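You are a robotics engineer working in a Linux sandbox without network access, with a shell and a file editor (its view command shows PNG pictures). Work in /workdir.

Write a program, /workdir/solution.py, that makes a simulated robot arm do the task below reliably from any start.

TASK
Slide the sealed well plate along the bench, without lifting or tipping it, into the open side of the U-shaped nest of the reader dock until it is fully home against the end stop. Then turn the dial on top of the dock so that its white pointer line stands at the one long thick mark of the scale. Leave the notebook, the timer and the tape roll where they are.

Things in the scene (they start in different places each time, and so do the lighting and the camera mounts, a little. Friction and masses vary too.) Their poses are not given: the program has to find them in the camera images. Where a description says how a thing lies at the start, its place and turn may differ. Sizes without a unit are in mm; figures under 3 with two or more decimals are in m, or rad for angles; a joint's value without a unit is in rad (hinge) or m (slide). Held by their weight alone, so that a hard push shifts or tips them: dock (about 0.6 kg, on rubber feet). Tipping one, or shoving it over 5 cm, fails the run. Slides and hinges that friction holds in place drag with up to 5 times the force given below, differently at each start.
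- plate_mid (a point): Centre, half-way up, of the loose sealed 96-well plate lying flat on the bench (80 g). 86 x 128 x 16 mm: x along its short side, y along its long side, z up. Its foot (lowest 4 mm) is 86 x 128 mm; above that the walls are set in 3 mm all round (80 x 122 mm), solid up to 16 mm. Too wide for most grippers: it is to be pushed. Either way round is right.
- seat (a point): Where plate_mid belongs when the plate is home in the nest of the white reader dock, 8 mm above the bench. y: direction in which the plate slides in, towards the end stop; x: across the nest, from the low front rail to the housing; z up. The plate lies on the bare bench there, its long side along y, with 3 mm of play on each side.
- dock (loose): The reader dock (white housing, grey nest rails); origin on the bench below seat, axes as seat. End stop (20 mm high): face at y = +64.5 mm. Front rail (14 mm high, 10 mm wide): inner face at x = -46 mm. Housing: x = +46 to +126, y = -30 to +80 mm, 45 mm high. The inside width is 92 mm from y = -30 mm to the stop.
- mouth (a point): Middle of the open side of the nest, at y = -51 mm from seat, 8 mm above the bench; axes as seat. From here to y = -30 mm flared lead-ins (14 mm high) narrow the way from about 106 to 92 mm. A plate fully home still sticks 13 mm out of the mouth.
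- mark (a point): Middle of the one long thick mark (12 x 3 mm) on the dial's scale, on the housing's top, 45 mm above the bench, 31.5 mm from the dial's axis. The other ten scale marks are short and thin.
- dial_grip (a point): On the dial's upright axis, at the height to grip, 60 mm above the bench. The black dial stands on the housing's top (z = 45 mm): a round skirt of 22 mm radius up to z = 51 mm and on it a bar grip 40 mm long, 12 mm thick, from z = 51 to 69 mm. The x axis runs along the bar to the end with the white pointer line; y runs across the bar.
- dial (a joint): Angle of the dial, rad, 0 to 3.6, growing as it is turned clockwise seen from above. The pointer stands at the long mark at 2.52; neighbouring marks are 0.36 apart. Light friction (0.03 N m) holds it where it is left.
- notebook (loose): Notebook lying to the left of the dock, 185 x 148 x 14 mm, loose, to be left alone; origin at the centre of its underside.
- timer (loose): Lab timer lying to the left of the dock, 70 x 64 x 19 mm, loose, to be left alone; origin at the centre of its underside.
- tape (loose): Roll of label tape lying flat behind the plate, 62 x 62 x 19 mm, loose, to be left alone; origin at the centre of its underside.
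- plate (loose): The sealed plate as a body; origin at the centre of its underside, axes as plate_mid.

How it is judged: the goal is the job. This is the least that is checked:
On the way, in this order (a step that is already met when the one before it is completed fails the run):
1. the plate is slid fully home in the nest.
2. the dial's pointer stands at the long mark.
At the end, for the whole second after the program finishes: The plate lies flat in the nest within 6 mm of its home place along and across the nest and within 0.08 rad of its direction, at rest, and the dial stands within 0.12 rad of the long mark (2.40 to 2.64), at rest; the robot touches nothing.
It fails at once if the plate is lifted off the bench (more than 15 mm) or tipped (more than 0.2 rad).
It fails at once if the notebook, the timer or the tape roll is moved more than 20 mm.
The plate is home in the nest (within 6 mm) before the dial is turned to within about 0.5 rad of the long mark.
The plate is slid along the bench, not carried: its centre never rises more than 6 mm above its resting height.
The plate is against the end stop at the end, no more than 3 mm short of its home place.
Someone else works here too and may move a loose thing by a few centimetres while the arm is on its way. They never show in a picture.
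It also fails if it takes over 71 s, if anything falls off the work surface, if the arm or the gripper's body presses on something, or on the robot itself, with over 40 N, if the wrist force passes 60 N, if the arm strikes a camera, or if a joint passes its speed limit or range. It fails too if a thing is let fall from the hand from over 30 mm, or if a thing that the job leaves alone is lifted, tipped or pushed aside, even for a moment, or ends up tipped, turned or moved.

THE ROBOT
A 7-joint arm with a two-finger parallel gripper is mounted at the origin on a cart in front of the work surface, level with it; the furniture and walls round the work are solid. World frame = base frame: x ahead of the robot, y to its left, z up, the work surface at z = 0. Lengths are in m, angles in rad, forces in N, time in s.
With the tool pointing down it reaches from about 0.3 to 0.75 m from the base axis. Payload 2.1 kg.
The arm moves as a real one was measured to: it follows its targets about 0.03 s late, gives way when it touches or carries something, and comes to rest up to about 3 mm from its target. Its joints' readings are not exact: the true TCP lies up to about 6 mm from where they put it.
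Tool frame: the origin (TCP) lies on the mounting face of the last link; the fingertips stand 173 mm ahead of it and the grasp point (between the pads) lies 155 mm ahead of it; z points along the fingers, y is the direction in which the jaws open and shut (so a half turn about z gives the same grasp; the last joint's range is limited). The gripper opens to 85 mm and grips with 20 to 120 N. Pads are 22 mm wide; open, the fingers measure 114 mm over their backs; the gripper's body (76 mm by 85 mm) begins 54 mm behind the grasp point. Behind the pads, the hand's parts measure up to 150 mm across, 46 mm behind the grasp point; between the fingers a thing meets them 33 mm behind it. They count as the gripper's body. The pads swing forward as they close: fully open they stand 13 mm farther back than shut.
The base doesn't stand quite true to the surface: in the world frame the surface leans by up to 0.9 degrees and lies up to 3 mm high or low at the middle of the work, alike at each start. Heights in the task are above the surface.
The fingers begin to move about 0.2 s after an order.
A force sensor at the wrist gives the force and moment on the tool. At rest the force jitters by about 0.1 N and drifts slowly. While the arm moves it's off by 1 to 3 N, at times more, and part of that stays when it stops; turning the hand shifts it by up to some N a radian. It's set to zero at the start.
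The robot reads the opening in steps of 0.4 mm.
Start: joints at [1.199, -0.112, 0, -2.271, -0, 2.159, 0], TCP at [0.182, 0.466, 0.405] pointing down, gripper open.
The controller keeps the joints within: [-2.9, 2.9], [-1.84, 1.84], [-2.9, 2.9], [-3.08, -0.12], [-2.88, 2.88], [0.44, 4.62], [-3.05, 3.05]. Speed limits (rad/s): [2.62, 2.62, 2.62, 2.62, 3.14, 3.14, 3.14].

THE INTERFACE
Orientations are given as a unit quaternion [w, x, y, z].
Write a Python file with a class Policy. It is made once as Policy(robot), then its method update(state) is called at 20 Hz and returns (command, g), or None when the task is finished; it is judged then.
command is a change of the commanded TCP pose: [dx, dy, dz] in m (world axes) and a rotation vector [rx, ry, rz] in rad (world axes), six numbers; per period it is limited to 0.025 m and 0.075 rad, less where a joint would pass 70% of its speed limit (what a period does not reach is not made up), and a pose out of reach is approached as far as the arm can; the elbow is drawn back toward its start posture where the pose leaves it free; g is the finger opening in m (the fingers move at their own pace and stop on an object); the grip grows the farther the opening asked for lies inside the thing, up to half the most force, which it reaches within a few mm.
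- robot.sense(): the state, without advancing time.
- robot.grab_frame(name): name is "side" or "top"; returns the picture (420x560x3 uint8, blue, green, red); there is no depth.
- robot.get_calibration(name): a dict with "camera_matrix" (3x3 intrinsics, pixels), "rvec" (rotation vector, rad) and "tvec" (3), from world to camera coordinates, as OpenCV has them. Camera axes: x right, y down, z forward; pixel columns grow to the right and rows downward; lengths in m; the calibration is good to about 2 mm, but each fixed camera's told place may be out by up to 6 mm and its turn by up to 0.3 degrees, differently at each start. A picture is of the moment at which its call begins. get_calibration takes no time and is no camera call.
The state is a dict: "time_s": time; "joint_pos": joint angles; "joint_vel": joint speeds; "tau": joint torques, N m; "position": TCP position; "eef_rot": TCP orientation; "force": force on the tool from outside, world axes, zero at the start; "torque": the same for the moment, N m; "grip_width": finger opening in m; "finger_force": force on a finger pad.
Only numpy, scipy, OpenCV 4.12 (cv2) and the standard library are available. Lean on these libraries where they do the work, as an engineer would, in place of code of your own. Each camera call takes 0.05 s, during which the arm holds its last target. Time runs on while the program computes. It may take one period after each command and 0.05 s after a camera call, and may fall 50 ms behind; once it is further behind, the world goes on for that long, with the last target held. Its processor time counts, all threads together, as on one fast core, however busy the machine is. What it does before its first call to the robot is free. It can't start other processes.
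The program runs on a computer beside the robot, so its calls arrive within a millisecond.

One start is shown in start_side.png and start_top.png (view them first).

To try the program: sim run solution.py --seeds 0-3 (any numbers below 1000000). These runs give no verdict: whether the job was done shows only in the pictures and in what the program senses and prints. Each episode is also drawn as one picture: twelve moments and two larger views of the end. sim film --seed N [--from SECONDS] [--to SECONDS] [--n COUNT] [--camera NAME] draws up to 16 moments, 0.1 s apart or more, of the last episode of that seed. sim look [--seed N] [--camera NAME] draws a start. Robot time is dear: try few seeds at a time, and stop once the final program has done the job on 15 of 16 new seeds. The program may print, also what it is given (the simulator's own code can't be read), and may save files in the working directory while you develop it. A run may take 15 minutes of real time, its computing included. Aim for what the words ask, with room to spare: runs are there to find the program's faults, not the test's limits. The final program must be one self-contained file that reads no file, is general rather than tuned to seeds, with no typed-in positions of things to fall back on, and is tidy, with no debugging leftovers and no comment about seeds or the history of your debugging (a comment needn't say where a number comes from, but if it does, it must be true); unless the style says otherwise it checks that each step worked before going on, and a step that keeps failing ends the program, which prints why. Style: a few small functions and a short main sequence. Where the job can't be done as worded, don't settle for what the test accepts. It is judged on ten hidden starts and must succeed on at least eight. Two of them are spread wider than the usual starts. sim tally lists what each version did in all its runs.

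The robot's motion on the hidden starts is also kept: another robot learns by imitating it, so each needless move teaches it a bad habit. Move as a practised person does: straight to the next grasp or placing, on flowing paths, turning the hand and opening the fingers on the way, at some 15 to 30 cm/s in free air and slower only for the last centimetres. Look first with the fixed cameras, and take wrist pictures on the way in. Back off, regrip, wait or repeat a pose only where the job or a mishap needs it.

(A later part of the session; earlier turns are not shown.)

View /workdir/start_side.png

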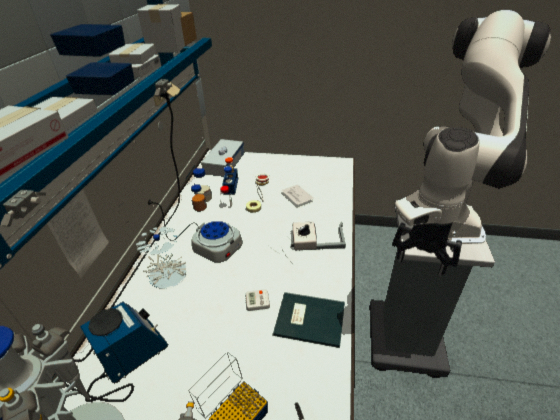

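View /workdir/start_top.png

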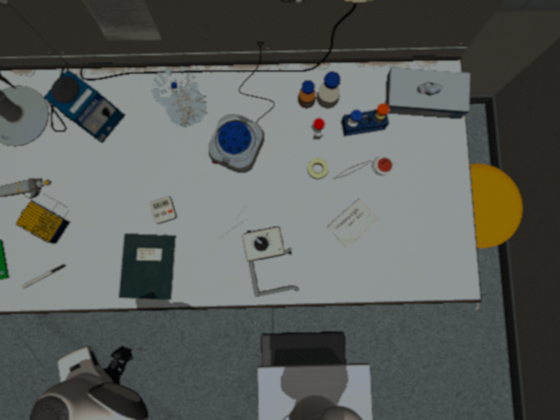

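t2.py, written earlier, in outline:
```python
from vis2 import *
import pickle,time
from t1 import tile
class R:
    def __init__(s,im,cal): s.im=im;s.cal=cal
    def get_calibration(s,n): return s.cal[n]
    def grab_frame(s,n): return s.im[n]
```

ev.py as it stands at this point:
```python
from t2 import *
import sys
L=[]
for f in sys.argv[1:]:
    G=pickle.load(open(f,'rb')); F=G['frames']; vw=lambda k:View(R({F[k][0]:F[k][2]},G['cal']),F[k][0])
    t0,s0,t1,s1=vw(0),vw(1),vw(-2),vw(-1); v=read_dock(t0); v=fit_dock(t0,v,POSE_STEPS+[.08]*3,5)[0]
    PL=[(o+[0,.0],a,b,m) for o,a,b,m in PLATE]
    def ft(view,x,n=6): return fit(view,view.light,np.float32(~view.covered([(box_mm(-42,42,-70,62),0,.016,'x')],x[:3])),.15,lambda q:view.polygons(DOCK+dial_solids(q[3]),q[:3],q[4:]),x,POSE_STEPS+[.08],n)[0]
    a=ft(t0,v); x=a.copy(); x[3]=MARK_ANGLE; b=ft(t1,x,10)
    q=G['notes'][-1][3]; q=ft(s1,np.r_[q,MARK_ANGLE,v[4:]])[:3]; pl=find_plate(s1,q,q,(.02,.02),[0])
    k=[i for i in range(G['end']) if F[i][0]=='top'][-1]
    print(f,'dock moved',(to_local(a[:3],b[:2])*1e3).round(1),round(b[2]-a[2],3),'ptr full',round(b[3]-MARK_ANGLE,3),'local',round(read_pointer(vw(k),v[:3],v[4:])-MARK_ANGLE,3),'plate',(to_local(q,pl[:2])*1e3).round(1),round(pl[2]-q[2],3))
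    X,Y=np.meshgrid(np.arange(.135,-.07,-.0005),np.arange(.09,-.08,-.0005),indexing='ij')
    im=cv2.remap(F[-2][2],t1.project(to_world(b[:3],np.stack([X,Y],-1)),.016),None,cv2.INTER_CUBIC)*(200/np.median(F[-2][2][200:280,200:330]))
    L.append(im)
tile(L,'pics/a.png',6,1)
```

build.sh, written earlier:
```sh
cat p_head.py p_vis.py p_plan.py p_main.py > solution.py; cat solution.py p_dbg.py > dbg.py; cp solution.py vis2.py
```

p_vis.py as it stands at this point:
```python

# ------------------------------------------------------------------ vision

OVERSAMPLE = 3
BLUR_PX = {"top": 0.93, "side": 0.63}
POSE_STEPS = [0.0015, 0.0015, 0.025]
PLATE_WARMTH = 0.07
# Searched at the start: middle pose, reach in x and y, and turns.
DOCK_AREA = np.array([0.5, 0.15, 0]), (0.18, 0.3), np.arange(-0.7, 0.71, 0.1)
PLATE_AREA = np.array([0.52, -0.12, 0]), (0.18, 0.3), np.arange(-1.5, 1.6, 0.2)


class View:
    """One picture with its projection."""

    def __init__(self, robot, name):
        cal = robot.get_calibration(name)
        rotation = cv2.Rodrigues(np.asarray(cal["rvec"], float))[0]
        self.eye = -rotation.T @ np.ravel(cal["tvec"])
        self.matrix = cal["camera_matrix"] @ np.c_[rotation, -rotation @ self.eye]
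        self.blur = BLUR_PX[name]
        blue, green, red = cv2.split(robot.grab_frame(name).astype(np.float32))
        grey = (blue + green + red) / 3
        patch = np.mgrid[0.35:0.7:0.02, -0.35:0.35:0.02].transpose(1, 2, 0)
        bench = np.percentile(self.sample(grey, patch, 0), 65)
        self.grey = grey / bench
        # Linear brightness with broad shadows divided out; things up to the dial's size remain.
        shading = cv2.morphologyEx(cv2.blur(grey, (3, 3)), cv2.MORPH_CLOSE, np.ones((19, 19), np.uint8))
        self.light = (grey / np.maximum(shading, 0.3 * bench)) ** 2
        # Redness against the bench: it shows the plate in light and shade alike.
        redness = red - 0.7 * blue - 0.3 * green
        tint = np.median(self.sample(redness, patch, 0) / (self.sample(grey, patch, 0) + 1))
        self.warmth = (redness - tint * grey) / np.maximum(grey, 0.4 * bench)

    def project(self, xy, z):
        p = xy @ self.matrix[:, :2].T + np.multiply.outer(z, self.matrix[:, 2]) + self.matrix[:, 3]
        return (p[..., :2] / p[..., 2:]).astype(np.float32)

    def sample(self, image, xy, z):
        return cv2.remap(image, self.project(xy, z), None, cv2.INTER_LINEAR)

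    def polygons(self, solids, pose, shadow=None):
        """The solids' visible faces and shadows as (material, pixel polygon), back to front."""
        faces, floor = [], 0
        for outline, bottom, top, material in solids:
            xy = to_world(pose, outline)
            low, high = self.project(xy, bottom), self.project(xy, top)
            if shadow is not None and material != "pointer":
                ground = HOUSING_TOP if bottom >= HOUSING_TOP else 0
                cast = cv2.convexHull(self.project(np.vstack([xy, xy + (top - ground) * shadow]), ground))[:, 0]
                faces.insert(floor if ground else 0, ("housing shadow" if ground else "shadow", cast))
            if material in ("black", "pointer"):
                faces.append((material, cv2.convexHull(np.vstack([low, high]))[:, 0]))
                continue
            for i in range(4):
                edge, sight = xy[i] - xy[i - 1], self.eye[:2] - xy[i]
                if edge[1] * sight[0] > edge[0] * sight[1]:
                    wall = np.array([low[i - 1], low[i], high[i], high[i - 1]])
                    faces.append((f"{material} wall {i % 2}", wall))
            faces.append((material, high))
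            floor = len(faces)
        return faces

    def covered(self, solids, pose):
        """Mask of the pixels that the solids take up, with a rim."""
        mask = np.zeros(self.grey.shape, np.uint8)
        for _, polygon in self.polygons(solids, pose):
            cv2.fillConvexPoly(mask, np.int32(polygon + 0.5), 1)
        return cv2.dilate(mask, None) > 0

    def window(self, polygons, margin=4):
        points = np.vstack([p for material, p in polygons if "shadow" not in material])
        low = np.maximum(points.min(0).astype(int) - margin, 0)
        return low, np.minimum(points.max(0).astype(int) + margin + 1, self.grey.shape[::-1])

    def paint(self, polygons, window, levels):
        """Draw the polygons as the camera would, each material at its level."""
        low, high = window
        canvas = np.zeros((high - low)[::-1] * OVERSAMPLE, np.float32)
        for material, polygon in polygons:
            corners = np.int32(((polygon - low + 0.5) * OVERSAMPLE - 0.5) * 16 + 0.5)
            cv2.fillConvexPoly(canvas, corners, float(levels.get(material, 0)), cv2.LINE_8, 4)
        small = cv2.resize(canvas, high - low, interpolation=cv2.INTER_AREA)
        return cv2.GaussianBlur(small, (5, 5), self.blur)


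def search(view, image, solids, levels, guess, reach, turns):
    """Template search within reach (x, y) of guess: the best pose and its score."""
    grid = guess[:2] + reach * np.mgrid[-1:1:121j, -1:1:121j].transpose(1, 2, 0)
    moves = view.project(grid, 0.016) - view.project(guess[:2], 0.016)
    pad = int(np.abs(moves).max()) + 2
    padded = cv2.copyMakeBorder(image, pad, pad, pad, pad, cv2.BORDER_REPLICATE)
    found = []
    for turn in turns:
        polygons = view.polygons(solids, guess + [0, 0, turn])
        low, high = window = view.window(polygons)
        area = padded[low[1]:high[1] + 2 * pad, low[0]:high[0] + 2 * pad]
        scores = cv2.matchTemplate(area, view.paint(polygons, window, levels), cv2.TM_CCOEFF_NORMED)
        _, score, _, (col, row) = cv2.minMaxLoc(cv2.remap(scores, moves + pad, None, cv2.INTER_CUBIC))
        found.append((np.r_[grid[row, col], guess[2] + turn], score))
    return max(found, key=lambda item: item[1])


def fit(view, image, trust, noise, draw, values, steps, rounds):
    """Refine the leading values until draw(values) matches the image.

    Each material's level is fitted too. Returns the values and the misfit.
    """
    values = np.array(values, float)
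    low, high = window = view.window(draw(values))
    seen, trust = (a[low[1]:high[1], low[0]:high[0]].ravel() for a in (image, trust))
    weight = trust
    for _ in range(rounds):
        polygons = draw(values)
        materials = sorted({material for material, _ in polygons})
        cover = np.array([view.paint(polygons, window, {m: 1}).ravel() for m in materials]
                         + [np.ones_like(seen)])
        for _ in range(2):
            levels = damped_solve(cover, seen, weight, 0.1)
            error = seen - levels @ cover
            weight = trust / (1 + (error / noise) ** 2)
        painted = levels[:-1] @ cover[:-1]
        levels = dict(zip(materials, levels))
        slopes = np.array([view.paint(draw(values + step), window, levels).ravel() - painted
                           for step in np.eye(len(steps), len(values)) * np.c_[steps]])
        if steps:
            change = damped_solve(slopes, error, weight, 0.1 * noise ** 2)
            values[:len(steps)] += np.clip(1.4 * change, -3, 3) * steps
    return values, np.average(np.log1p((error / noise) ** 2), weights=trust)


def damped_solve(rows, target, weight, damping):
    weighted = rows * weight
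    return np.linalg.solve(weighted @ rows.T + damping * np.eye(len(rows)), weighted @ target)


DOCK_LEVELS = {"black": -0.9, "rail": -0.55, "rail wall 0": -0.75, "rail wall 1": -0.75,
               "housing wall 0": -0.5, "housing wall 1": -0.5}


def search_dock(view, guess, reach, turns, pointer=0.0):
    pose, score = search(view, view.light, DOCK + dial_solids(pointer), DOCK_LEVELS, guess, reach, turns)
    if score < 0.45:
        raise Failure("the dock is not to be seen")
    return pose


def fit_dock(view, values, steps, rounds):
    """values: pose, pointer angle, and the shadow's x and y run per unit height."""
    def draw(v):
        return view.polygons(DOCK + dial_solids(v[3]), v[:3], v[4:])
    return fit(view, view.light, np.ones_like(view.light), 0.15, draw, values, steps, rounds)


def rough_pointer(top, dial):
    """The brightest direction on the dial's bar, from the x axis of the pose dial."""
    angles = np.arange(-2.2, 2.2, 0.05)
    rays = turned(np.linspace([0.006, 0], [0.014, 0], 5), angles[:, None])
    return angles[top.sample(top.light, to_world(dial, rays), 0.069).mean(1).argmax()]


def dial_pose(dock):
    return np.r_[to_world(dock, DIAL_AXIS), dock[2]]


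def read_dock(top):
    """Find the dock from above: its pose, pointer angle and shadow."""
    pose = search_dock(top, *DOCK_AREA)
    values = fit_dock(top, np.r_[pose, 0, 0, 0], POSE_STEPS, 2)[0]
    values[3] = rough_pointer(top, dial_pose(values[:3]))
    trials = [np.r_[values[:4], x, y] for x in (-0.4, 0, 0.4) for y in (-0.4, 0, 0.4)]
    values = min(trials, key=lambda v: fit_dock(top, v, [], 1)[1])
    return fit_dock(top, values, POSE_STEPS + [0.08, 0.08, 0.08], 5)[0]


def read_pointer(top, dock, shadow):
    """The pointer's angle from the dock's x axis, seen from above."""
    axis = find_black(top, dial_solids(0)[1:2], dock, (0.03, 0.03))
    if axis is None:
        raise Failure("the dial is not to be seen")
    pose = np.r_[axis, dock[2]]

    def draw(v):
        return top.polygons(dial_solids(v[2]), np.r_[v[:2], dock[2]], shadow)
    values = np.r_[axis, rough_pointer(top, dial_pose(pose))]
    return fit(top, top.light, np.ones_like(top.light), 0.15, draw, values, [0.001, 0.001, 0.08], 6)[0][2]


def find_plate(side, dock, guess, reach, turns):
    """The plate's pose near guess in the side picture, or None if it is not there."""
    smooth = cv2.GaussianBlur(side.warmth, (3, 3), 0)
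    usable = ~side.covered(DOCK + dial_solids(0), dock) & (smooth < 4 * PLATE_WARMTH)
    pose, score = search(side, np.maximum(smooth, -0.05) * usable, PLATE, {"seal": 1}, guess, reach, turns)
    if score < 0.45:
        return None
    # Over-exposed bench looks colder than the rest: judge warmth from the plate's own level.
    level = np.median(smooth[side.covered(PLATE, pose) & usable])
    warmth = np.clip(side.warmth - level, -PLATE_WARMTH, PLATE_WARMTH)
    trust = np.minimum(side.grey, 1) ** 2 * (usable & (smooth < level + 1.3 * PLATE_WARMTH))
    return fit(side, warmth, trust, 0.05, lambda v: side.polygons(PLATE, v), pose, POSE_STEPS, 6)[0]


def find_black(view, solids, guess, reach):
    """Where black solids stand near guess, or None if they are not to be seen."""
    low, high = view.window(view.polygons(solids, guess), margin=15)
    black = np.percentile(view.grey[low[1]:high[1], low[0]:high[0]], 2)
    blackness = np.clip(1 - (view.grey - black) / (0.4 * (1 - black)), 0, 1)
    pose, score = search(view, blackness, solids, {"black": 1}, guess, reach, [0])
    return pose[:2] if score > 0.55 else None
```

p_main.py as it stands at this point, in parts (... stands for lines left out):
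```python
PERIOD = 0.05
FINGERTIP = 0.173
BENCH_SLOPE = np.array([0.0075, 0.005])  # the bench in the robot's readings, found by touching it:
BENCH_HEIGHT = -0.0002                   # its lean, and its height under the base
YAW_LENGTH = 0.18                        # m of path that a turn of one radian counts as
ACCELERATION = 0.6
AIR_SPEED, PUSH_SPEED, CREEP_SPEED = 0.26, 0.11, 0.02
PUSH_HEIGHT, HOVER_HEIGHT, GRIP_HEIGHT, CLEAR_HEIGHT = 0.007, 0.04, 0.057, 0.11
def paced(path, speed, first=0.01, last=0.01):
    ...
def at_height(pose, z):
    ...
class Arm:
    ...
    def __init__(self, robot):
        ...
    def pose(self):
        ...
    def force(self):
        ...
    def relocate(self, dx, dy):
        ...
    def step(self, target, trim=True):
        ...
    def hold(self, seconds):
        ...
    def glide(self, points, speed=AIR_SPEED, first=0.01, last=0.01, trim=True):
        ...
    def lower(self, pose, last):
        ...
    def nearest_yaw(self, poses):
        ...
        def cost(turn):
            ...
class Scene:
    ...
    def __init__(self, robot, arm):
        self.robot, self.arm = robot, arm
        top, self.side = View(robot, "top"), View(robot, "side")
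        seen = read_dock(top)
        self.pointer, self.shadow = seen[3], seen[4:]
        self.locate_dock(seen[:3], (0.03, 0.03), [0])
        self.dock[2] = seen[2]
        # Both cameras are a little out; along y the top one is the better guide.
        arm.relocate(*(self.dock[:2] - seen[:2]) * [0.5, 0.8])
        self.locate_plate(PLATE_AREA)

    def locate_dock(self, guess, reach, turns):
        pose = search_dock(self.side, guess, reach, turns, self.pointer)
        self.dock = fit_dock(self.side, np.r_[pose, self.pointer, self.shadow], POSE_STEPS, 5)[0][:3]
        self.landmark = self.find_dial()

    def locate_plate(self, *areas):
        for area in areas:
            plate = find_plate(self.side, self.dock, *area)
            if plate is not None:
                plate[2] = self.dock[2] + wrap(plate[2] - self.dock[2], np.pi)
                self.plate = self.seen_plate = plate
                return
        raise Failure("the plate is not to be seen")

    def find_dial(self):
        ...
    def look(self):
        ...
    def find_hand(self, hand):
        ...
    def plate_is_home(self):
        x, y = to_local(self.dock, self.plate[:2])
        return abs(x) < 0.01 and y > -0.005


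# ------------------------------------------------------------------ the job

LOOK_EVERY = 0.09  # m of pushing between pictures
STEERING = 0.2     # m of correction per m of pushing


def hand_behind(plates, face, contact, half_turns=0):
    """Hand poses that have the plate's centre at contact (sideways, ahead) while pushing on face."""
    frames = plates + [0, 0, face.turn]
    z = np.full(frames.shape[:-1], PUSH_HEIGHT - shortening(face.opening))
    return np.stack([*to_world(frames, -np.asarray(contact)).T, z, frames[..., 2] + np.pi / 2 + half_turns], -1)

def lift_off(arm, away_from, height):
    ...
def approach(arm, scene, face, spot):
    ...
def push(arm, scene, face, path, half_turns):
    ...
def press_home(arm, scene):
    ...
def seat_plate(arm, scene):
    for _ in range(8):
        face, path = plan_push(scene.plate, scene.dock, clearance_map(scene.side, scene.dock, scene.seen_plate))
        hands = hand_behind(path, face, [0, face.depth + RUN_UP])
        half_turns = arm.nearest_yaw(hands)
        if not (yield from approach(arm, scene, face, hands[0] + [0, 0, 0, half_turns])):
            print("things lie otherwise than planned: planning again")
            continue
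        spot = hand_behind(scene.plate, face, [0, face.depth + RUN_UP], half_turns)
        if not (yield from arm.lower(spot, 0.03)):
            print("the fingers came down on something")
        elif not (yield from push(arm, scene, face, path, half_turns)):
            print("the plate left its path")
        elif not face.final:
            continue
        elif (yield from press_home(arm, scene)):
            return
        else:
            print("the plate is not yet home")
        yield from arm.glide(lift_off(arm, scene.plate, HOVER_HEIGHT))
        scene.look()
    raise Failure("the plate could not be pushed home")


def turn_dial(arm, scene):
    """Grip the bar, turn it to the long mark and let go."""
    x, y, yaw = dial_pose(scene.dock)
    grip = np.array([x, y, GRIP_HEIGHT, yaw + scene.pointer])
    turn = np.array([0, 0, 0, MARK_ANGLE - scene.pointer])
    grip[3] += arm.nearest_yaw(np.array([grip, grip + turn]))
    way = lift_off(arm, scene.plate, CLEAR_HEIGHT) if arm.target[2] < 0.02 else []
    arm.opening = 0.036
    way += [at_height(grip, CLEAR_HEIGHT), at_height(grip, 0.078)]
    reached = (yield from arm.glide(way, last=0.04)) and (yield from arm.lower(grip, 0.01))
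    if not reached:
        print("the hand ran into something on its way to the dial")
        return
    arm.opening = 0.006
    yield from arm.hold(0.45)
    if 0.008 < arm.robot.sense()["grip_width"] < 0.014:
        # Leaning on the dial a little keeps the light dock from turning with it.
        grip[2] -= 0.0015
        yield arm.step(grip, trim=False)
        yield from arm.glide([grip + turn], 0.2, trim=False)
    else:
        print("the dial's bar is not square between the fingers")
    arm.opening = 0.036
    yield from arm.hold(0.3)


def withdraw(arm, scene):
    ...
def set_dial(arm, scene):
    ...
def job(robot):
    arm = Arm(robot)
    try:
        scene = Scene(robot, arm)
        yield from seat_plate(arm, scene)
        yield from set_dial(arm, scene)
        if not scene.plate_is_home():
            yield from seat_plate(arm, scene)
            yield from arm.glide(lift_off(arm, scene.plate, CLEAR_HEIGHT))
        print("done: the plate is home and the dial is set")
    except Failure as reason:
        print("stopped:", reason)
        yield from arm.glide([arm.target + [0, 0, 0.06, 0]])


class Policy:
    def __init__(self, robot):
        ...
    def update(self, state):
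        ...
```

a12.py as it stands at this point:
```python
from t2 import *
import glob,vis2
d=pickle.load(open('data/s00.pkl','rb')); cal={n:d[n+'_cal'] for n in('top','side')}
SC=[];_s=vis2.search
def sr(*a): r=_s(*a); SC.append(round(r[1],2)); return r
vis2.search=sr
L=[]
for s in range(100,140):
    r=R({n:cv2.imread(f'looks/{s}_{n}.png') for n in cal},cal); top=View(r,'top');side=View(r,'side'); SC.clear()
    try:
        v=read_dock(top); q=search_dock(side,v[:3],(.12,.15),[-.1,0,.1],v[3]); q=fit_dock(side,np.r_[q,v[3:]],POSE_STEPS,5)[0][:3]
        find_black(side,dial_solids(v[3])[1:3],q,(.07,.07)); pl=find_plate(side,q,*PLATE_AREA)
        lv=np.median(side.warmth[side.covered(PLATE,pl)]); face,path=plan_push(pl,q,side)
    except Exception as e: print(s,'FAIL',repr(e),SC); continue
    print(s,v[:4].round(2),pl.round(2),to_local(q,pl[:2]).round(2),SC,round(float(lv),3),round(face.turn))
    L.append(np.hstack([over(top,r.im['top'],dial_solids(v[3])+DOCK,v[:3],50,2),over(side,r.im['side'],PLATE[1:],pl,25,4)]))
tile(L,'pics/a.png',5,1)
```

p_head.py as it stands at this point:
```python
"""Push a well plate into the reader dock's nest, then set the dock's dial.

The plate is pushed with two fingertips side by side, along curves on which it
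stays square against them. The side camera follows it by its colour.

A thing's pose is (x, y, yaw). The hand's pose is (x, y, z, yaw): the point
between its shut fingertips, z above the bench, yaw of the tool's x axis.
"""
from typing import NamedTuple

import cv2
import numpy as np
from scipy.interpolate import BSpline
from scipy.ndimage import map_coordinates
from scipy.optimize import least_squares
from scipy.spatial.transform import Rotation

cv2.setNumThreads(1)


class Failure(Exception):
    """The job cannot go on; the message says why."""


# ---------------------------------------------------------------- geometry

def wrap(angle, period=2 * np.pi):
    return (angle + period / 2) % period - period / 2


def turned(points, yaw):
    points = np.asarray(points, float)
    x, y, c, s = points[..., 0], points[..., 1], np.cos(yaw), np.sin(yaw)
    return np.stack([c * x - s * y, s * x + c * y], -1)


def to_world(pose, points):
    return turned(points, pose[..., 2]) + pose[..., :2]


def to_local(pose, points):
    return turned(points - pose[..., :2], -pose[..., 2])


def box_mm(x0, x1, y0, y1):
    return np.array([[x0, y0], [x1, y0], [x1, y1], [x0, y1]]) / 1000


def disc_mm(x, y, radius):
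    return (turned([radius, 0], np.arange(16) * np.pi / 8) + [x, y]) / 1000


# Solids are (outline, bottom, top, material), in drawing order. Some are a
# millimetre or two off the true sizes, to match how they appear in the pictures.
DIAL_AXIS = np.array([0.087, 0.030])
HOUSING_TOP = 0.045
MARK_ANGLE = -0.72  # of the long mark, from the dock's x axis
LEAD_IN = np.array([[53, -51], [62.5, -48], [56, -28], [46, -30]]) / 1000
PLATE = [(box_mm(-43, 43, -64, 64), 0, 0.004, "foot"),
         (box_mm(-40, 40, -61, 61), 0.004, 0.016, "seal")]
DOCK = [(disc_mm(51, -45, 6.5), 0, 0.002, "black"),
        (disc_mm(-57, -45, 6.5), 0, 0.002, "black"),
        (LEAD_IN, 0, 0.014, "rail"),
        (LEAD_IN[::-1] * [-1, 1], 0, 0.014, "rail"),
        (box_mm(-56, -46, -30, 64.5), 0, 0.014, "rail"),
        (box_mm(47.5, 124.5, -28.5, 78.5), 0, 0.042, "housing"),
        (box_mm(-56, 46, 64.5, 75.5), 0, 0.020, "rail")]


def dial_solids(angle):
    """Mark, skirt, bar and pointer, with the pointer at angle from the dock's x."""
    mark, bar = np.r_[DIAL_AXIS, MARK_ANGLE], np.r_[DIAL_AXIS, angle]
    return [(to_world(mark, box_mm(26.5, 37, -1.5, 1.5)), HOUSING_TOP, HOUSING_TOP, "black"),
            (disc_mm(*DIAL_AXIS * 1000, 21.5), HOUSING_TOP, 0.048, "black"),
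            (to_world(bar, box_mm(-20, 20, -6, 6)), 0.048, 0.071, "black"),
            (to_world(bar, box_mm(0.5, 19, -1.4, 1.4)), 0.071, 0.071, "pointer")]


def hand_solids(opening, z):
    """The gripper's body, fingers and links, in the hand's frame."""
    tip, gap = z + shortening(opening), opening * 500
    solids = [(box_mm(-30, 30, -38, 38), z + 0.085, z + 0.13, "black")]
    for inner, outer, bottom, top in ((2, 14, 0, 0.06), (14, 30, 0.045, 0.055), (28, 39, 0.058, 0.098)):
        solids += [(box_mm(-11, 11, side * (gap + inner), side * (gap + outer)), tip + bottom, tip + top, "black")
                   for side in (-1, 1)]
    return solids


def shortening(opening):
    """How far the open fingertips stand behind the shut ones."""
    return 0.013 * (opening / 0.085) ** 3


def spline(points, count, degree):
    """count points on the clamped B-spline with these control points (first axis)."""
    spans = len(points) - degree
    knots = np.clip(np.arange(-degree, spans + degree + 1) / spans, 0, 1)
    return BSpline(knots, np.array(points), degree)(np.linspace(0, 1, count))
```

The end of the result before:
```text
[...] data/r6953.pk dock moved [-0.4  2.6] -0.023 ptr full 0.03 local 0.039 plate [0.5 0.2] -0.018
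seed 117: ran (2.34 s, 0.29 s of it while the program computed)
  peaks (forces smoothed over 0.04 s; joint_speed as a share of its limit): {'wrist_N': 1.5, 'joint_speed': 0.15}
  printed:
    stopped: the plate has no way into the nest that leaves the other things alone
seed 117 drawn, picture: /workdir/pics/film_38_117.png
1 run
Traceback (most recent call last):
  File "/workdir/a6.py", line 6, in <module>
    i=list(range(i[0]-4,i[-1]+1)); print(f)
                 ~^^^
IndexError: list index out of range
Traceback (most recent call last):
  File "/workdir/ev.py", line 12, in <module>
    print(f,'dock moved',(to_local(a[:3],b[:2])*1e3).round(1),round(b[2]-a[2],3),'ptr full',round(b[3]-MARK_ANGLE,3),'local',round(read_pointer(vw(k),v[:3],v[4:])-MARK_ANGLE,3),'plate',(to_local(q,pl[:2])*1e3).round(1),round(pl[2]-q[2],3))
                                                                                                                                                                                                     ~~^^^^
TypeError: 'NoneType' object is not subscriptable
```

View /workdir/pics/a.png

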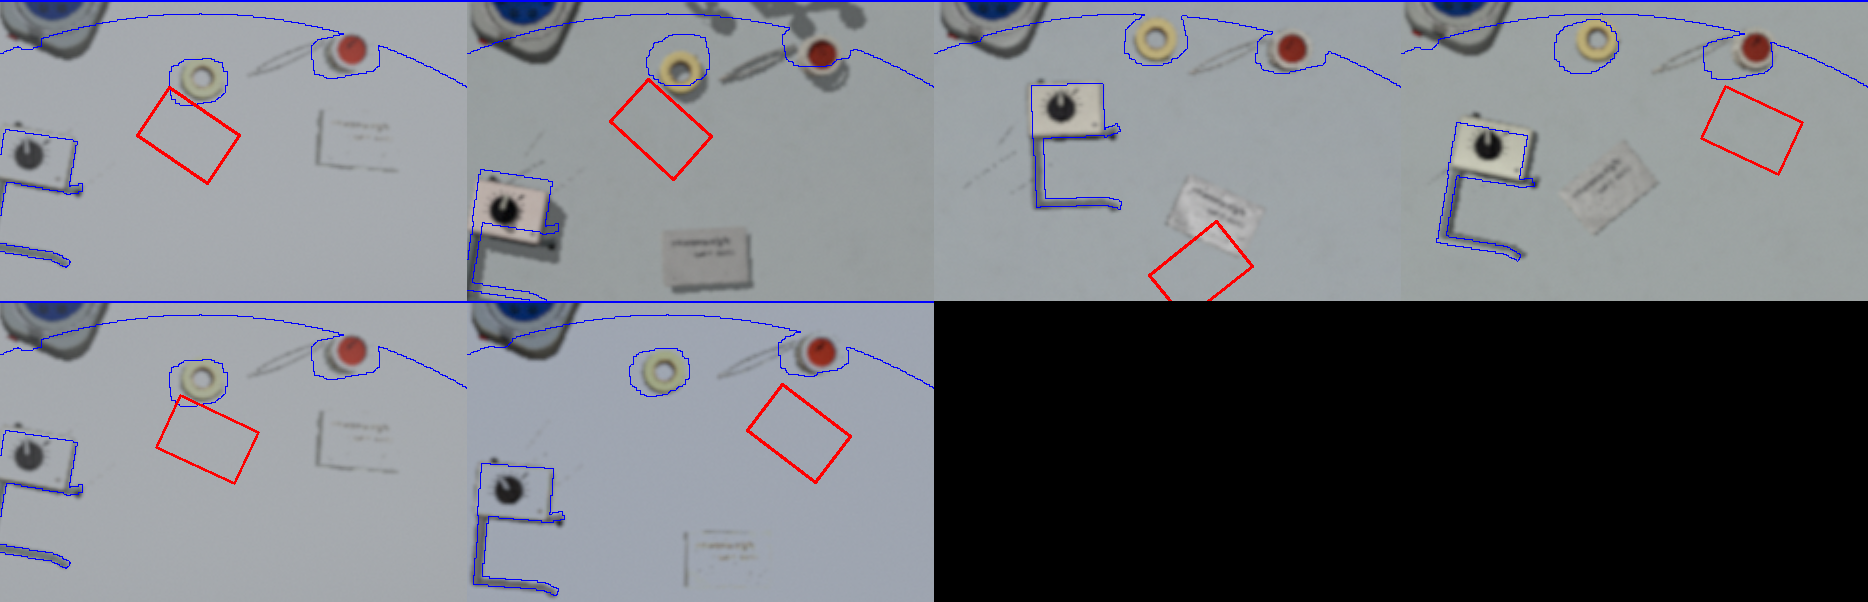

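```bash
cd /workdir; cat > a16.py <<'E'
from t2 import *
import glob
for f in sorted(glob.glob('data/r*.pk')):
    G=pickle.load(open(f,'rb')); F=G['frames']; vw=lambda k:View(R({F[k][0]:F[k][2]},G['cal']),F[k][0])
    ph=[s for s in G['steps'] if s[0]=='press_home']
    if not ph or 'dial' in G: continue
    v=read_dock(vw(0))
    def ft(view,x): return fit(view,view.light,np.float32(~view.covered([(box_mm(-38,38,-120,55),0,.016,'x')],x[:3])),.15,lambda q:view.polygons(DOCK+dial_solids(q[3]),q[:3],q[4:]),x,POSE_STEPS,8)[0][:3]
    N=G['notes']; q=N[-3][3]; a=ft(vw(N[-3][0]),np.r_[q,v[3:]]); b=ft(vw(N[-2][0]),np.r_[q,v[3:]]); c=ft(vw(N[-1][0]),np.r_[q,MARK_ANGLE,v[4:]])
    g=[s[1] for s in G['steps'] if s[0]=='turn_dial' and s[1]['grip_width']<.011]
    print(f,'stop',(to_local(a,b[:2])*1e3).round(1),round(b[2]-a[2],3),' dial',(to_local(b,c[:2])*1e3).round(1),round(c[2]-b[2],3),'Mz',np.median([s['torque'][2] for s in g]).round(2),'Fz',np.array([s['force'][2] for s in g[::4]]).round(1))
G=pickle.load(open('data/r4080.pk','rb')); F=G['frames']; k=G['end']-1; v=View(R({'side':F[k][2]},G['cal']),'side'); dock=G['notes'][-1][3]
p=find_black(v,dial_solids(0)[1:3],dock,(.07,.07)); print(p,dock)
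tile([over(v,F[k][2],dial_solids(0)[1:3],np.r_[p,dock[2]],45,8)],'pics/a.png',1,1)
E
python3 a16.py
```

View /workdir/pics/a.png

```text
data/r0365.pk stop [-1.1  5. ] -0.045  dial [ 0.9 -4.3] 0.007 Mz 0.1 Fz [-2.4  1.6  1.9  2.4  1.5  2.8]
data/r0642.pk stop [-0.6  0.2] -0.002  dial [-0.1 -0.3] -0.005 Mz 0.06 Fz [-1.8  3.7  5.   4.2  5.6  5.1]
data/r1278.pk stop [-0.4  0.6] -0.005  dial [-0.1 -0. ] -0.006 Mz 0.11 Fz [-1.7  3.6  4.8  5.3  4.8  2.5  2.4]
data/r1352.pk stop [ 0.2 -0.6] 0.006  dial [-0.  1.] -0.005 Mz 0.07 Fz [-2.5  4.2  4.1  4.8  4.9  3.7  3.6]
data/r1969.pk stop [0.1 0.7] -0.006  dial [-0.1  1. ] -0.016 Mz 0.06 Fz [-1.7  3.2  5.1  4.   3.9  2.2  2.2  3.1  2.3  2.9]
data/r2389.pk stop [-0.2 -0. ] 0.006  dial [0.1 0. ] -0.006 Mz 0.08 Fz [-0.8  1.2  1.6  1.8  1.7  0.4  0.1  0.8]
data/r6335.pk stop [-0.7  1. ] -0.006  dial [ 0.2 -0.5] -0.001 Mz 0.06 Fz [-3.   3.2  3.5  3.4  3.   1.3  1.5]
data/r6953.pk stop [-0.5  0.5] -0.003  dial [0.  0.7] -0.005 Mz 0.13 Fz [-2.7  2.6  4.8  4.4  5.4  5.4]
data/r7146.pk stop [-0.5  0.8] -0.003  dial [0.3 0.2] -0.005 Mz 0.04 Fz [-1.1  1.9  0.7  1.9  3.1  2.2  2.5  3.3  3.5  5.6]
data/r7349.pk stop [-0.6 -0.4] 0.006  dial [0.6 2.4] -0.027 Mz 0.16 Fz [-2.7  4.1  4.6  5.4  5.3  4.9]
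data/r7426.pk stop [0.6 2.3] 0.002  dial [-0.9  0.7] -0.016 Mz 0.11 Fz [-1.1  1.5 -0.2  0.4 -0.9  0.2  0.8  1.5]
data/r7854.pk stop [-0.6  0.6] -0.01  dial [ 0.2 -0.2] -0.0 Mz 0.13 Fz [-2.9  2.3  4.7  5.3  4.6  4.1]
data/r8262.pk stop [0.4 1. ] -0.0  dial [-0.5  0.9] -0.013 Mz 0.15 Fz [-2.5  2.1  1.7  2.8  2.5  2.7  2.5  2.6]
data/r8624.pk stop [0.2 6.1] -0.017  dial [0.6 1. ] -0.015 Mz 0.09 Fz [-2.8  0.4  1.   1.4  1.   1.1  1.7  1.6]
data/r9093.pk stop [-0.   3.6] -0.016  dial [-0.3  0.9] -0.007 Mz 0.11 Fz [-1.5  1.1 -0.7  0.1 -0.6  0.1  0.1  1.4  2. ]
data/r9848.pk stop [-1.   0.2] -0.011  dial [0.5 0.8] -0.005 Mz 0.13 Fz [-0.6  2.   1.9  2.4  1.9  2.2  3.3  3.4  3.9  4.4]
[0.4128 0.1294] [0.4793 0.1026 0.1913]
```

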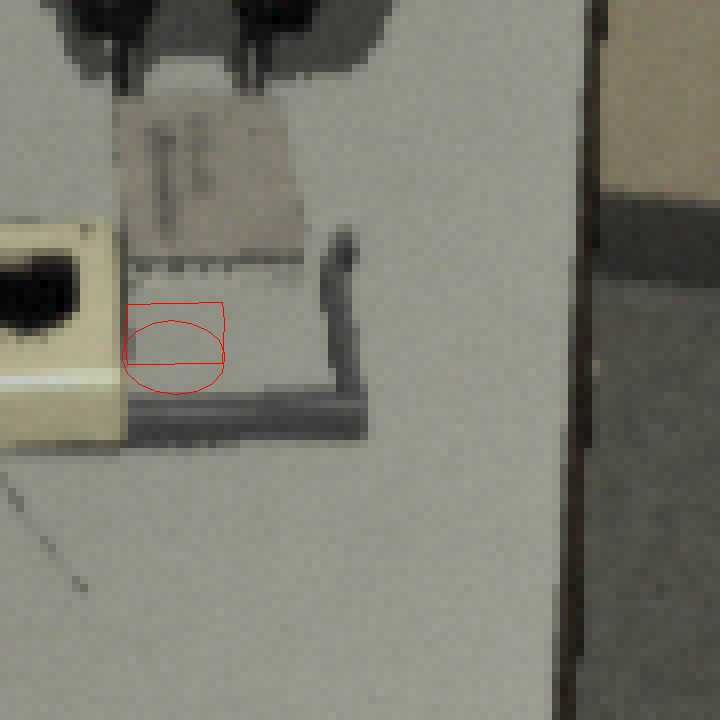

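```bash
cd /workdir; python3 - <<'E'
def rep(a,b):
    global s
    assert a in s,a
    s=s.replace(a,b)
def cut(a,b,new):
    global s
    i=s.index(a); j=s.index(b,i); s=s[:i]+new+s[j:]
s=open('p_vis.py').read()
rep("    found = []\n","    padded[::2] += 0.1  # fine stripes keep featureless patches from scoring\n    found = []\n")
rep("np.maximum(smooth, -0.05) * usable, PLATE","np.maximum(smooth / PLATE_WARMTH, -0.7) * usable, PLATE")
open('p_vis.py','w').write(s)
s=open('p_main.py').read()
cut("        # Leaning on the dial","    else:",'''        lean = yield from lean_on(arm)
        yield from arm.glide([grip + turn + lean], 0.2, trim=False)
        for share in (0.67, 0.33, 0):
            yield arm.step(grip + turn + share * lean, trim=False)
''')
rep("def turn_dial(",'''def lean_on(arm):
    """Press down on the gripped dial, or the light dock would turn with it. Returns the move made."""
    start = arm.target
    for _ in range(6):
        if arm.force()[2] > LEAN_FORCE:
            break
        yield arm.step(arm.target - [0, 0, 0.002, 0], trim=False)
    return arm.target - start


def turn_dial(''')
rep("per m of pushing\n","per m of pushing\nLEAN_FORCE = 10\n")
open('p_main.py','w').write(s)
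E
sh build.sh; python3 a16.py | tail -1; python3 a12.py | grep -o '\[0\.[0-9]*, .*\]\|FAIL.*' | tr -d '[],' | awk '{for(i=1;i<=4;i++) if(!(i in m)||$i<m[i]) m[i]=$i} END{print NR,m[1],m[2],m[3],m[4]}'
mkdir -p old; mv data/r*.pk old/; sim run dbg.py --seeds 101,135,6 > out.txt; grep -v "drawn\|turn_dial\|withdraw\|look" out.txt; sed -i '/^G=pickle.load(open(.data\/r4080/,$d' a16.py; python3 a16.py; python3 ev.py data/r*.pk
python3 - <<'E'
import pickle,numpy as np
G=pickle.load(open('/workdir/data/r7349.pk','rb'))
for t,st,p,tg,op in G['steps']:
    if t=='turn_dial' and st['grip_width']<.034: print(round(st['time_s'],2),((p-tg)*1e3).round(1),p[2].round(4),st['force'].round(1),st['torque'][2].round(2),round(st['grip_width'],4))
E
```

```text
[0.4793 0.1049] [0.4793 0.1026 0.1913]
40 FAIL RuntimeError('input and output
seed 101: ran (18.11 s, 0.16 s of it while the program computed)
  peaks (forces smoothed over 0.04 s; joint_speed as a share of its limit): {'wrist_N': 13.85, 'joint_speed': 0.46}
  printed:
       3.21 approach True off [-0.7 -6.3  0. ] 
       4.41 push True off [-0.7 -6.3  0. ] -1.5707963267948966
       6.31 approach True off [-0.9 -6.3  0. ] 
       8.71 push True off [ 0.4 -6.3  0. ] 0
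       9.56 press_home True off [ -0.1 -13.3   0. ] 
    the pointer stands -0.009 rad past the long mark
    done: the plate is home and the dial is set
    data/r7349.pk
seed 135: ran (16.39 s, 0.14 s of it while the program computed)
  peaks (forces smoothed over 0.04 s; joint_speed as a share of its limit): {'wrist_N': 12.01, 'joint_speed': 0.48}
  printed:
       3.84 approach True off [-3.8  7.2  0. ] 
       6.74 push True off [-2.6  7.2  0. ] 0
       7.69 press_home True off [-1.8  0.4  0. ] 
    the pointer stands -0.049 rad past the long mark
    done: the plate is home and the dial is set
    data/r4080.pk
seed 6: ran (19.74 s, 0.14 s of it while the program computed)
  peaks (forces smoothed over 0.04 s; joint_speed as a share of its limit): {'wrist_N': 12.37, 'joint_speed': 0.47}
  printed:
       4.34 approach True off [-4.   2.1  0. ] 
      10.14 push True off [-2.4  2.1  0. ] 0
      10.99 press_home True off [-0.6 -3.5  0. ] 
    the pointer stands -0.023 rad past the long mark
    done: the plate is home and the dial is set
    data/r8262.pk
3 run
data/r4080.pk stop [ 0. -0.] 0.006  dial [0.  0.6] -0.004 Mz 0.15 Fz [-2.9 10.3 10.3  9.9 10.7 11.5  5.8  2. ]
data/r7349.pk stop [-0.4 -0.1] 0.007  dial [0.5 2.1] -0.026 Mz 0.16 Fz [-2.7 10.1 13.3 14.3 13.7 13.2  1.7]
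data/r8262.pk stop [0.4 0.9] -0.001  dial [-0.3  0.4] -0.005 Mz 0.15 Fz [-2.7 10.9 11.3 12.2 12.3 12.3 12.1  2.7  2.5]
data/r4080.pk dock moved [0.3 1.8] -0.001 ptr full 0.044 local 0.023 plate [0.2 2.2] -0.003
data/r7349.pk dock moved [0.7 2.8] -0.023 ptr full 0.019 local 0.01 plate [-0.7 -1.1] 0.021
data/r8262.pk dock moved [0.3 2.2] -0.013 ptr full -0.001 local 0.022 plate [-0.4  0.5] -0.003
12.11 [ 1.4 -0.2 -0.4 -4.7] 0.0566 [-0.3 -0.   0.3] 0.02 0.03
12.16 [ 1.2 -0.2 -0.5 -4.6] 0.0565 [-0.5 -0.3  0.1] 0.03 0.0226
12.21 [ 1.2 -0.2 -0.6 -4.6] 0.0564 [-0.6 -0.4 -0.2] 0.02 0.0152
12.26 [ 1.2 -0.3 -0.3 -5. ] 0.0567 [-0.4 -1.3 -2.7] 0.04 0.0101
12.31 [ 1.2 -0.3 -0.3 -4.6] 0.0567 [ 1.6  0.2 -0.6] -0.0 0.0101
12.36 [ 1.1 -0.3  1.5 -4.8] 0.0565 [ 1.  -0.1  2. ] 0.01 0.0101
12.41 [ 1.1 -0.3  3.4 -4.7] 0.0564 [-0.6 -0.1  6. ] 0.02 0.0101
12.46 [ 1.1 -0.3  5.3 -4.7] 0.0563 [-1.6 -0.7 10.1] 0.03 0.0101
12.51 [ 1.1 -0.3  5.3  0.7] 0.0563 [-1.8 -0.9 11.4] 0.09 0.0101
12.56 [ 1.1 -0.4  5.2  5.5] 0.0562 [-2.7 -0.6 12.3] 0.15 0.0101
12.61 [ 1.2 -0.4  5.2  8. ] 0.0562 [-2.7 -0.5 13.3] 0.16 0.0101
12.66 [ 1.2 -0.5  5.2 10.7] 0.0562 [-3.  -0.8 13.3] 0.17 0.0101
12.71 [ 1.2 -0.5  5.2 13.7] 0.0562 [-4.7 -1.5 13.7] 0.17 0.0101
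12.76 [ 1.2 -0.7  5.3 16.4] 0.0563 [-4.  -0.4 13.3] 0.16 0.0101
12.81 [ 1.2 -0.8  5.2 18.6] 0.0562 [-3.7 -0.7 12.5] 0.18 0.0101
12.86 [ 1.3 -0.9  5.2 18.3] 0.0562 [-4.4 -1.3 14.3] 0.17 0.0101
12.91 [ 1.3 -1.   5.2 18.4] 0.0562 [-3.6 -1.9 13.1] 0.18 0.0101
12.96 [ 1.3 -1.1  5.2 18.2] 0.0562 [-3.6 -1.8 13.1] 0.18 0.0101
13.01 [ 1.3 -1.2  5.2 15.5] 0.0562 [-2.9 -1.4 13.7] 0.17 0.0101
13.06 [ 1.4 -1.3  5.3 12.6] 0.0563 [-3.9 -1.6 13.7] 0.17 0.0101
13.11 [ 1.4 -1.3  5.3 10. ] 0.0563 [-4.6 -2.5 13.5] 0.17 0.0101
13.16 [ 1.4 -1.4  5.3  7.2] 0.0563 [-3.4 -2.3 13.5] 0.17 0.0101
13.21 [ 1.3 -1.4  5.3  4.5] 0.0563 [-3.8 -2.4 13.3] 0.17 0.0101
13.26 [ 1.3 -1.4  5.2  1.7] 0.0562 [-4.  -2.  13.2] 0.17 0.0101
13.31 [ 1.4 -1.4  3.4 -0.6] 0.0564 [-2.7 -1.8  9.3] 0.17 0.0101
13.36 [ 1.4 -1.4  1.5 -0.6] 0.0565 [-1.9 -1.4  5.8] 0.18 0.0101
13.41 [ 1.4 -1.3 -0.4 -0.6] 0.0566 [-0.7 -1.1  2. ] 0.16 0.0101
13.46 [ 1.4 -1.4 -0.4 -0.6] 0.0566 [-0.6 -1.   1.7] 0.14 0.0101
13.51 [ 1.4 -1.4 -0.4 -0.7] 0.0566 [-0.7 -1.   1.5] 0.15 0.0101
13.56 [ 1.4 -1.4 -0.4 -0.7] 0.0566 [-0.6 -1.   1.5] 0.15 0.0101
13.61 [ 1.4 -1.4 -0.4 -0.6] 0.0566 [-0.5 -1.1  1.4] 0.15 0.0101
13.66 [ 1.2 -1.3 -0.5 -1.7] 0.0565 [-0.3 -0.4 -0. ] 0.02 0.0159
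Traceback (most recent call last):
  File "/workdir/a12.py", line 17, in <module>
    tile(L,'pics/a.png',5,1)
    ~~~~^^^^^^^^^^^^^^^^^^^^
  File "/workdir/t1.py", line 7, in tile
    H=max(a.shape[0] for a in L);W=max(a.shape[1] for a in L)
ValueError: max() iterable argument is empty
```

```bash
cd /workdir; cat > a17.py <<'E'
from t2 import *
import glob
for f in sorted(glob.glob('old/r*.pk'))+['data/r4080.pk']:
    G=pickle.load(open(f,'rb')); F=G['frames']; t=View(R({'top':F[0][2]},G['cal']),'top'); v=read_dock(t)
    g=[s[1] for s in G['steps'] if s[0]=='turn_dial' and s[1]['grip_width']<.011]
    print(f,round(v[3],3),'local-full',round(read_pointer(t,v[:3],v[4:])-v[3],3),'Mz at closing',[round(float(s['torque'][2]),2) for s in g[:2]])
G=pickle.load(open('old/r7428.pk','rb')); F=G['frames']; vw=lambda k:View(R({'top':F[k][2]},G['cal']),'top'); v=read_dock(vw(0))
print([(a,round(read_pointer(vw(k),v[:3],v[4:])-a,3)) for a,k in G['dial']])
E
python3 a17.py; sed -i 's/plan_push(pl,q,side)/plan_push(pl,q,clearance_map(side,q,pl))/' a12.py; python3 a12.py > l.txt; grep FAIL l.txt; grep -o '\[0\.[0-9]*, .*\]' l.txt | tr -d '[],' | awk '{for(i=1;i<=4;i++) if(!(i in m)||$i<m[i]) m[i]=$i} END{print NR,"min scores",m[1],m[2],m[3],m[4]}'
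```

```text
old/r0365.pk -0.13 local-full -0.058 Mz at closing [0.01, 0.02]
old/r0642.pk -0.147 local-full 0.004 Mz at closing [0.0, 0.02]
old/r1278.pk -0.05 local-full -0.021 Mz at closing [-0.03, -0.05]
old/r1352.pk -0.099 local-full -0.022 Mz at closing [0.02, -0.01]
old/r1969.pk 0.651 local-full -0.021 Mz at closing [0.0, 0.02]
old/r2389.pk 0.252 local-full -0.075 Mz at closing [0.04, 0.05]
old/r2747.pk 0.572 local-full -0.054 Mz at closing []
old/r4080.pk -0.081 local-full 0.037 Mz at closing []
old/r6335.pk -0.011 local-full -0.01 Mz at closing [-0.0, -0.02]
old/r6953.pk -0.199 local-full 0.054 Mz at closing [0.04, 0.01]
old/r7146.pk 0.525 local-full 0.016 Mz at closing [0.01, 0.02]
old/r7349.pk -0.17 local-full -0.02 Mz at closing [0.04, -0.0]
old/r7426.pk 0.198 local-full -0.044 Mz at closing [0.06, 0.07]
old/r7428.pk 0.261 local-full -0.004 Mz at closing [0.02, 0.04]
old/r7854.pk -0.194 local-full 0.02 Mz at closing [-0.04, -0.06]
old/r8262.pk 0.083 local-full -0.007 Mz at closing [-0.02, -0.02]
old/r8624.pk 0.01 local-full 0.013 Mz at closing [0.0, 0.03]
old/r9093.pk 0.488 local-full 0.053 Mz at closing [0.05, 0.05]
old/r9848.pk 0.607 local-full 0.051 Mz at closing [0.11, 0.08]
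data/r4080.pk -0.081 local-full 0.037 Mz at closing [-0.05, -0.05]
[(-0.72, np.float64(-0.008)), (-1.44, np.float64(0.051)), (-0.72, np.float64(-0.031)), (0, np.float64(-0.053)), (0.72, np.float64(-0.03)), (0, np.float64(-0.043))]
117 FAIL Failure('the plate has no way into the nest that leaves the other things alone') [0.72, 0.81, 0.84, 0.95]
128 FAIL Failure('the plate has no way into the nest that leaves the other things alone') [0.87, 0.88, 0.81, 0.96]
40 min scores 0.66 0.73 0.79 0.87
```

```bash
cd /workdir; python3 - <<'E'
def rep(a,b):
    global s
    assert a in s,a
    s=s.replace(a,b)
def cut(a,b,new):
    global s
    i=s.index(a); j=s.index(b,i); s=s[:i]+new+s[j:]
s=open('p_main.py').read()
rep("        self.pointer, self.shadow = seen[3], seen[4:]\n","        self.shadow = seen[4:]\n        self.pointer = (seen[3] + read_pointer(top, seen[:3], self.shadow)) / 2\n")
rep('''    grip = np.array([x, y, GRIP_HEIGHT, yaw + scene.pointer])
    turn = np.array([0, 0, 0, MARK_ANGLE - scene.pointer])
''','''    grip = np.array([x, y, GRIP_HEIGHT, yaw + scene.pointer + GRIP_TWIST])
    turn = np.array([0, 0, 0, yaw + MARK_ANGLE - grip[3]])
''')
rep("LEAN_FORCE = 10\n","LEAN_FORCE = 10    # N, down on the dial while it is turned\nGRIP_TWIST = 0.03  # rad; if gripping twists the dock, this way brings the end stop towards the plate\nWIND_UP = 0.012    # rad of extra turn that the fingers' flex takes up\n")
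rep("        lean = yield from lean_on(arm)\n        yield from arm.glide([grip + turn + lean]","        strain = (yield from lean_on(arm)) - [0, 0, 0, WIND_UP]\n        yield from arm.glide([grip + turn + strain]")
rep("share * lean,","share * strain,")
rep('''        self.dock = fit_dock(self.side, np.r_[pose, self.pointer, self.shadow], POSE_STEPS, 5)[0][:3]
''','''        self.dock = self.refit_dock(pose)
''')
rep("    def locate_plate(",'''    def refit_dock(self, pose):
        return fit_dock(self.side, np.r_[pose, self.pointer, self.shadow], POSE_STEPS, 5)[0][:3]

    def locate_plate(''')
rep("        spot = hand_behind(scene.plate","""        if face.final:  # a plate that is nearly home is still met at creeping speed
            beyond = to_local(scene.dock, scene.plate[:2])[1] + LAST_CREEP
            scene.plate = advanced(scene.plate, -max(beyond, 0))
        spot = hand_behind(scene.plate""")
cut("        yield from set_dial(arm, scene)","            yield from seat_plate",'''        before = copy(scene)
        yield from set_dial(arm, scene)
        drift = to_local(before.refit_dock(before.dock), scene.refit_dock(before.dock)[:2])[1]
        print(f"the end stop drew {1000 * drift:+.1f} mm away from the plate meanwhile")
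        if drift > 0.002 or not scene.plate_is_home():
''')
open('p_main.py','w').write(s)
s=open('p_head.py').read(); rep("from typing import","from copy import copy\nfrom typing import"); open('p_head.py','w').write(s)
E
sh build.sh; cat > a18.py <<'E'
from t2 import *
import glob
for f in sorted(glob.glob('old/r*.pk'))+glob.glob('data/r*.pk'):
    G=pickle.load(open(f,'rb')); F=G['frames']; vw=lambda k:View(R({F[k][0]:F[k][2]},G['cal']),F[k][0])
    if not [s for s in G['steps'] if s[0]=='press_home'] or 'dial' in G: continue
    v=read_dock(vw(0)); N=G['notes']; q=N[-3][3]
    b=fit_dock(vw(N[-2][0]),np.r_[q,v[3:]],POSE_STEPS,5)[0]; c=fit_dock(vw(N[-1][0]),np.r_[q,MARK_ANGLE,v[4:]],POSE_STEPS,5)[0]
    print(f[-7:-3],round(to_local(b[:3],c[:2])[1]*1e3,1),end=' | ')
E
python3 a18.py; rm data/r*.pk; sim run dbg.py --seeds 101 | grep -v "drawn\|look"; python3 ev.py data/r*.pk
sed 's/if drift > 0.002 or/if True or/' dbg.py > fake.py; sim run fake.py --seeds 14 | tee out.txt | grep -v "drawn"; python3 ev.py $(grep -o 'data/r.*pk' out.txt)
```

```text
0365 -1.3 | 0642 0.3 | 1278 -0.1 | 1352 0.8 | 1969 -0.2 | 2389 -0.1 | 6335 -0.3 | 6953 0.9 | 7146 -0.0 | 7349 1.4 | 7426 0.5 | 7854 0.0 | 8262 0.6 | 8624 0.7 | 9093 0.9 | 9848 -0.5 | 7349 1.1 | 4080 0.6 | 8262 0.3 | seed 101: ran (18.26 s, 0.16 s of it while the program computed)
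  peaks (forces smoothed over 0.04 s; joint_speed as a share of its limit): {'wrist_N': 17.58, 'joint_speed': 0.46}
  printed:
       3.21 approach True off [-0.7 -6.3  0. ] 
       4.41 push True off [-0.7 -6.3  0. ] -1.5707963267948966
       6.31 approach True off [-0.9 -6.3  0. ] 
       8.66 push True off [ 0.7 -6.3  0. ] 0
       9.61 press_home True off [ -0.  -15.4   0. ] 
      13.86 turn_dial None off [ -0.  -15.4   0. ] 
      15.21 withdraw None off [ -0.  -15.4   0. ] 
    the pointer stands +0.032 rad past the long mark
    the end stop drew +1.4 mm away from the plate meanwhile
    done: the plate is home and the dial is set
    data/r7349.pk
1 run
data/r7349.pk dock moved [1.  4.3] -0.01 ptr full 0.002 local -0.028 plate [-0.5 -1.1] 0.018
seed 14: ran (24.66 s, 0.21 s of it while the program computed)
  peaks (forces smoothed over 0.04 s; joint_speed as a share of its limit): {'wrist_N': 12.79, 'joint_speed': 0.47}
  printed:
         look approach True dplate [-0. -1. -4.] inhand [71.9 -1.7] indock [ -75.9 -250.1] 0.018 doff -0.7 100ms
       3.86 approach True off [ 2.9 -5.7  0. ] 
       5.46 push True off [ 2.9 -5.7  0. ] -1.5707963267948966
         look approach True dplate [ 4.  0. -7.] inhand [ 2.5 94.2] indock [  -0.7 -241.7] -0.041 doff 1.6 101ms
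       7.36 approach True off [ 4.5 -5.7  0. ] 
         look push True dplate [0. 3. 2.] inhand [ 1.1 77.3] indock [   0.4 -145. ] -0.006 doff -0.6 102ms
         look push True dplate [ 1. -3.  3.] inhand [ 0.1 76. ] indock [   0.1 -100.3] 0.003 doff 0.4 106ms
      10.41 push True off [ 4.2 -5.7  0. ] 0
         look press_home True dplate [  0.   3. -14.] inhand [ 1.8 75.5] indock [0.9 3.4] -0.014 doff -0.6 105ms
      11.21 press_home True off [ 3.6 -5.   0. ] 
      15.71 turn_dial None off [ 3.6 -5.   0. ] 
      17.01 withdraw None off [ 3.6 -5.   0. ] 
         look  True dplate [-1. -2. 30.] inhand [ 96.5 -22.4] indock [0.1 1.4] 0.016 doff 0.8 103ms
    the pointer stands +0.013 rad past the long mark
    the end stop drew -0.3 mm away from the plate meanwhile
         look approach True dplate [1. 2. 3.] inhand [  2.8 105.8] indock [1.2 3.6] 0.019 doff -0.0 106ms
      18.76 approach True off [ 4.4 -5.   0. ] 
      19.66 push True off [ 4.4 -5.   0. ] 0
         look press_home True dplate [  1.   3. -16.] inhand [-1.8 73. ] indock [1.2 2.5] -0.016 doff -0.9 116ms
      20.31 press_home True off [ 3.6 -6.3  0. ] 
    done: the plate is home and the dial is set
    data/r0327.pk
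1 run
data/r0327.pk dock moved [-0.7  3.1] -0.02 ptr full 0.058 local -0.008 plate [-0.1  1.7] -0.007
```

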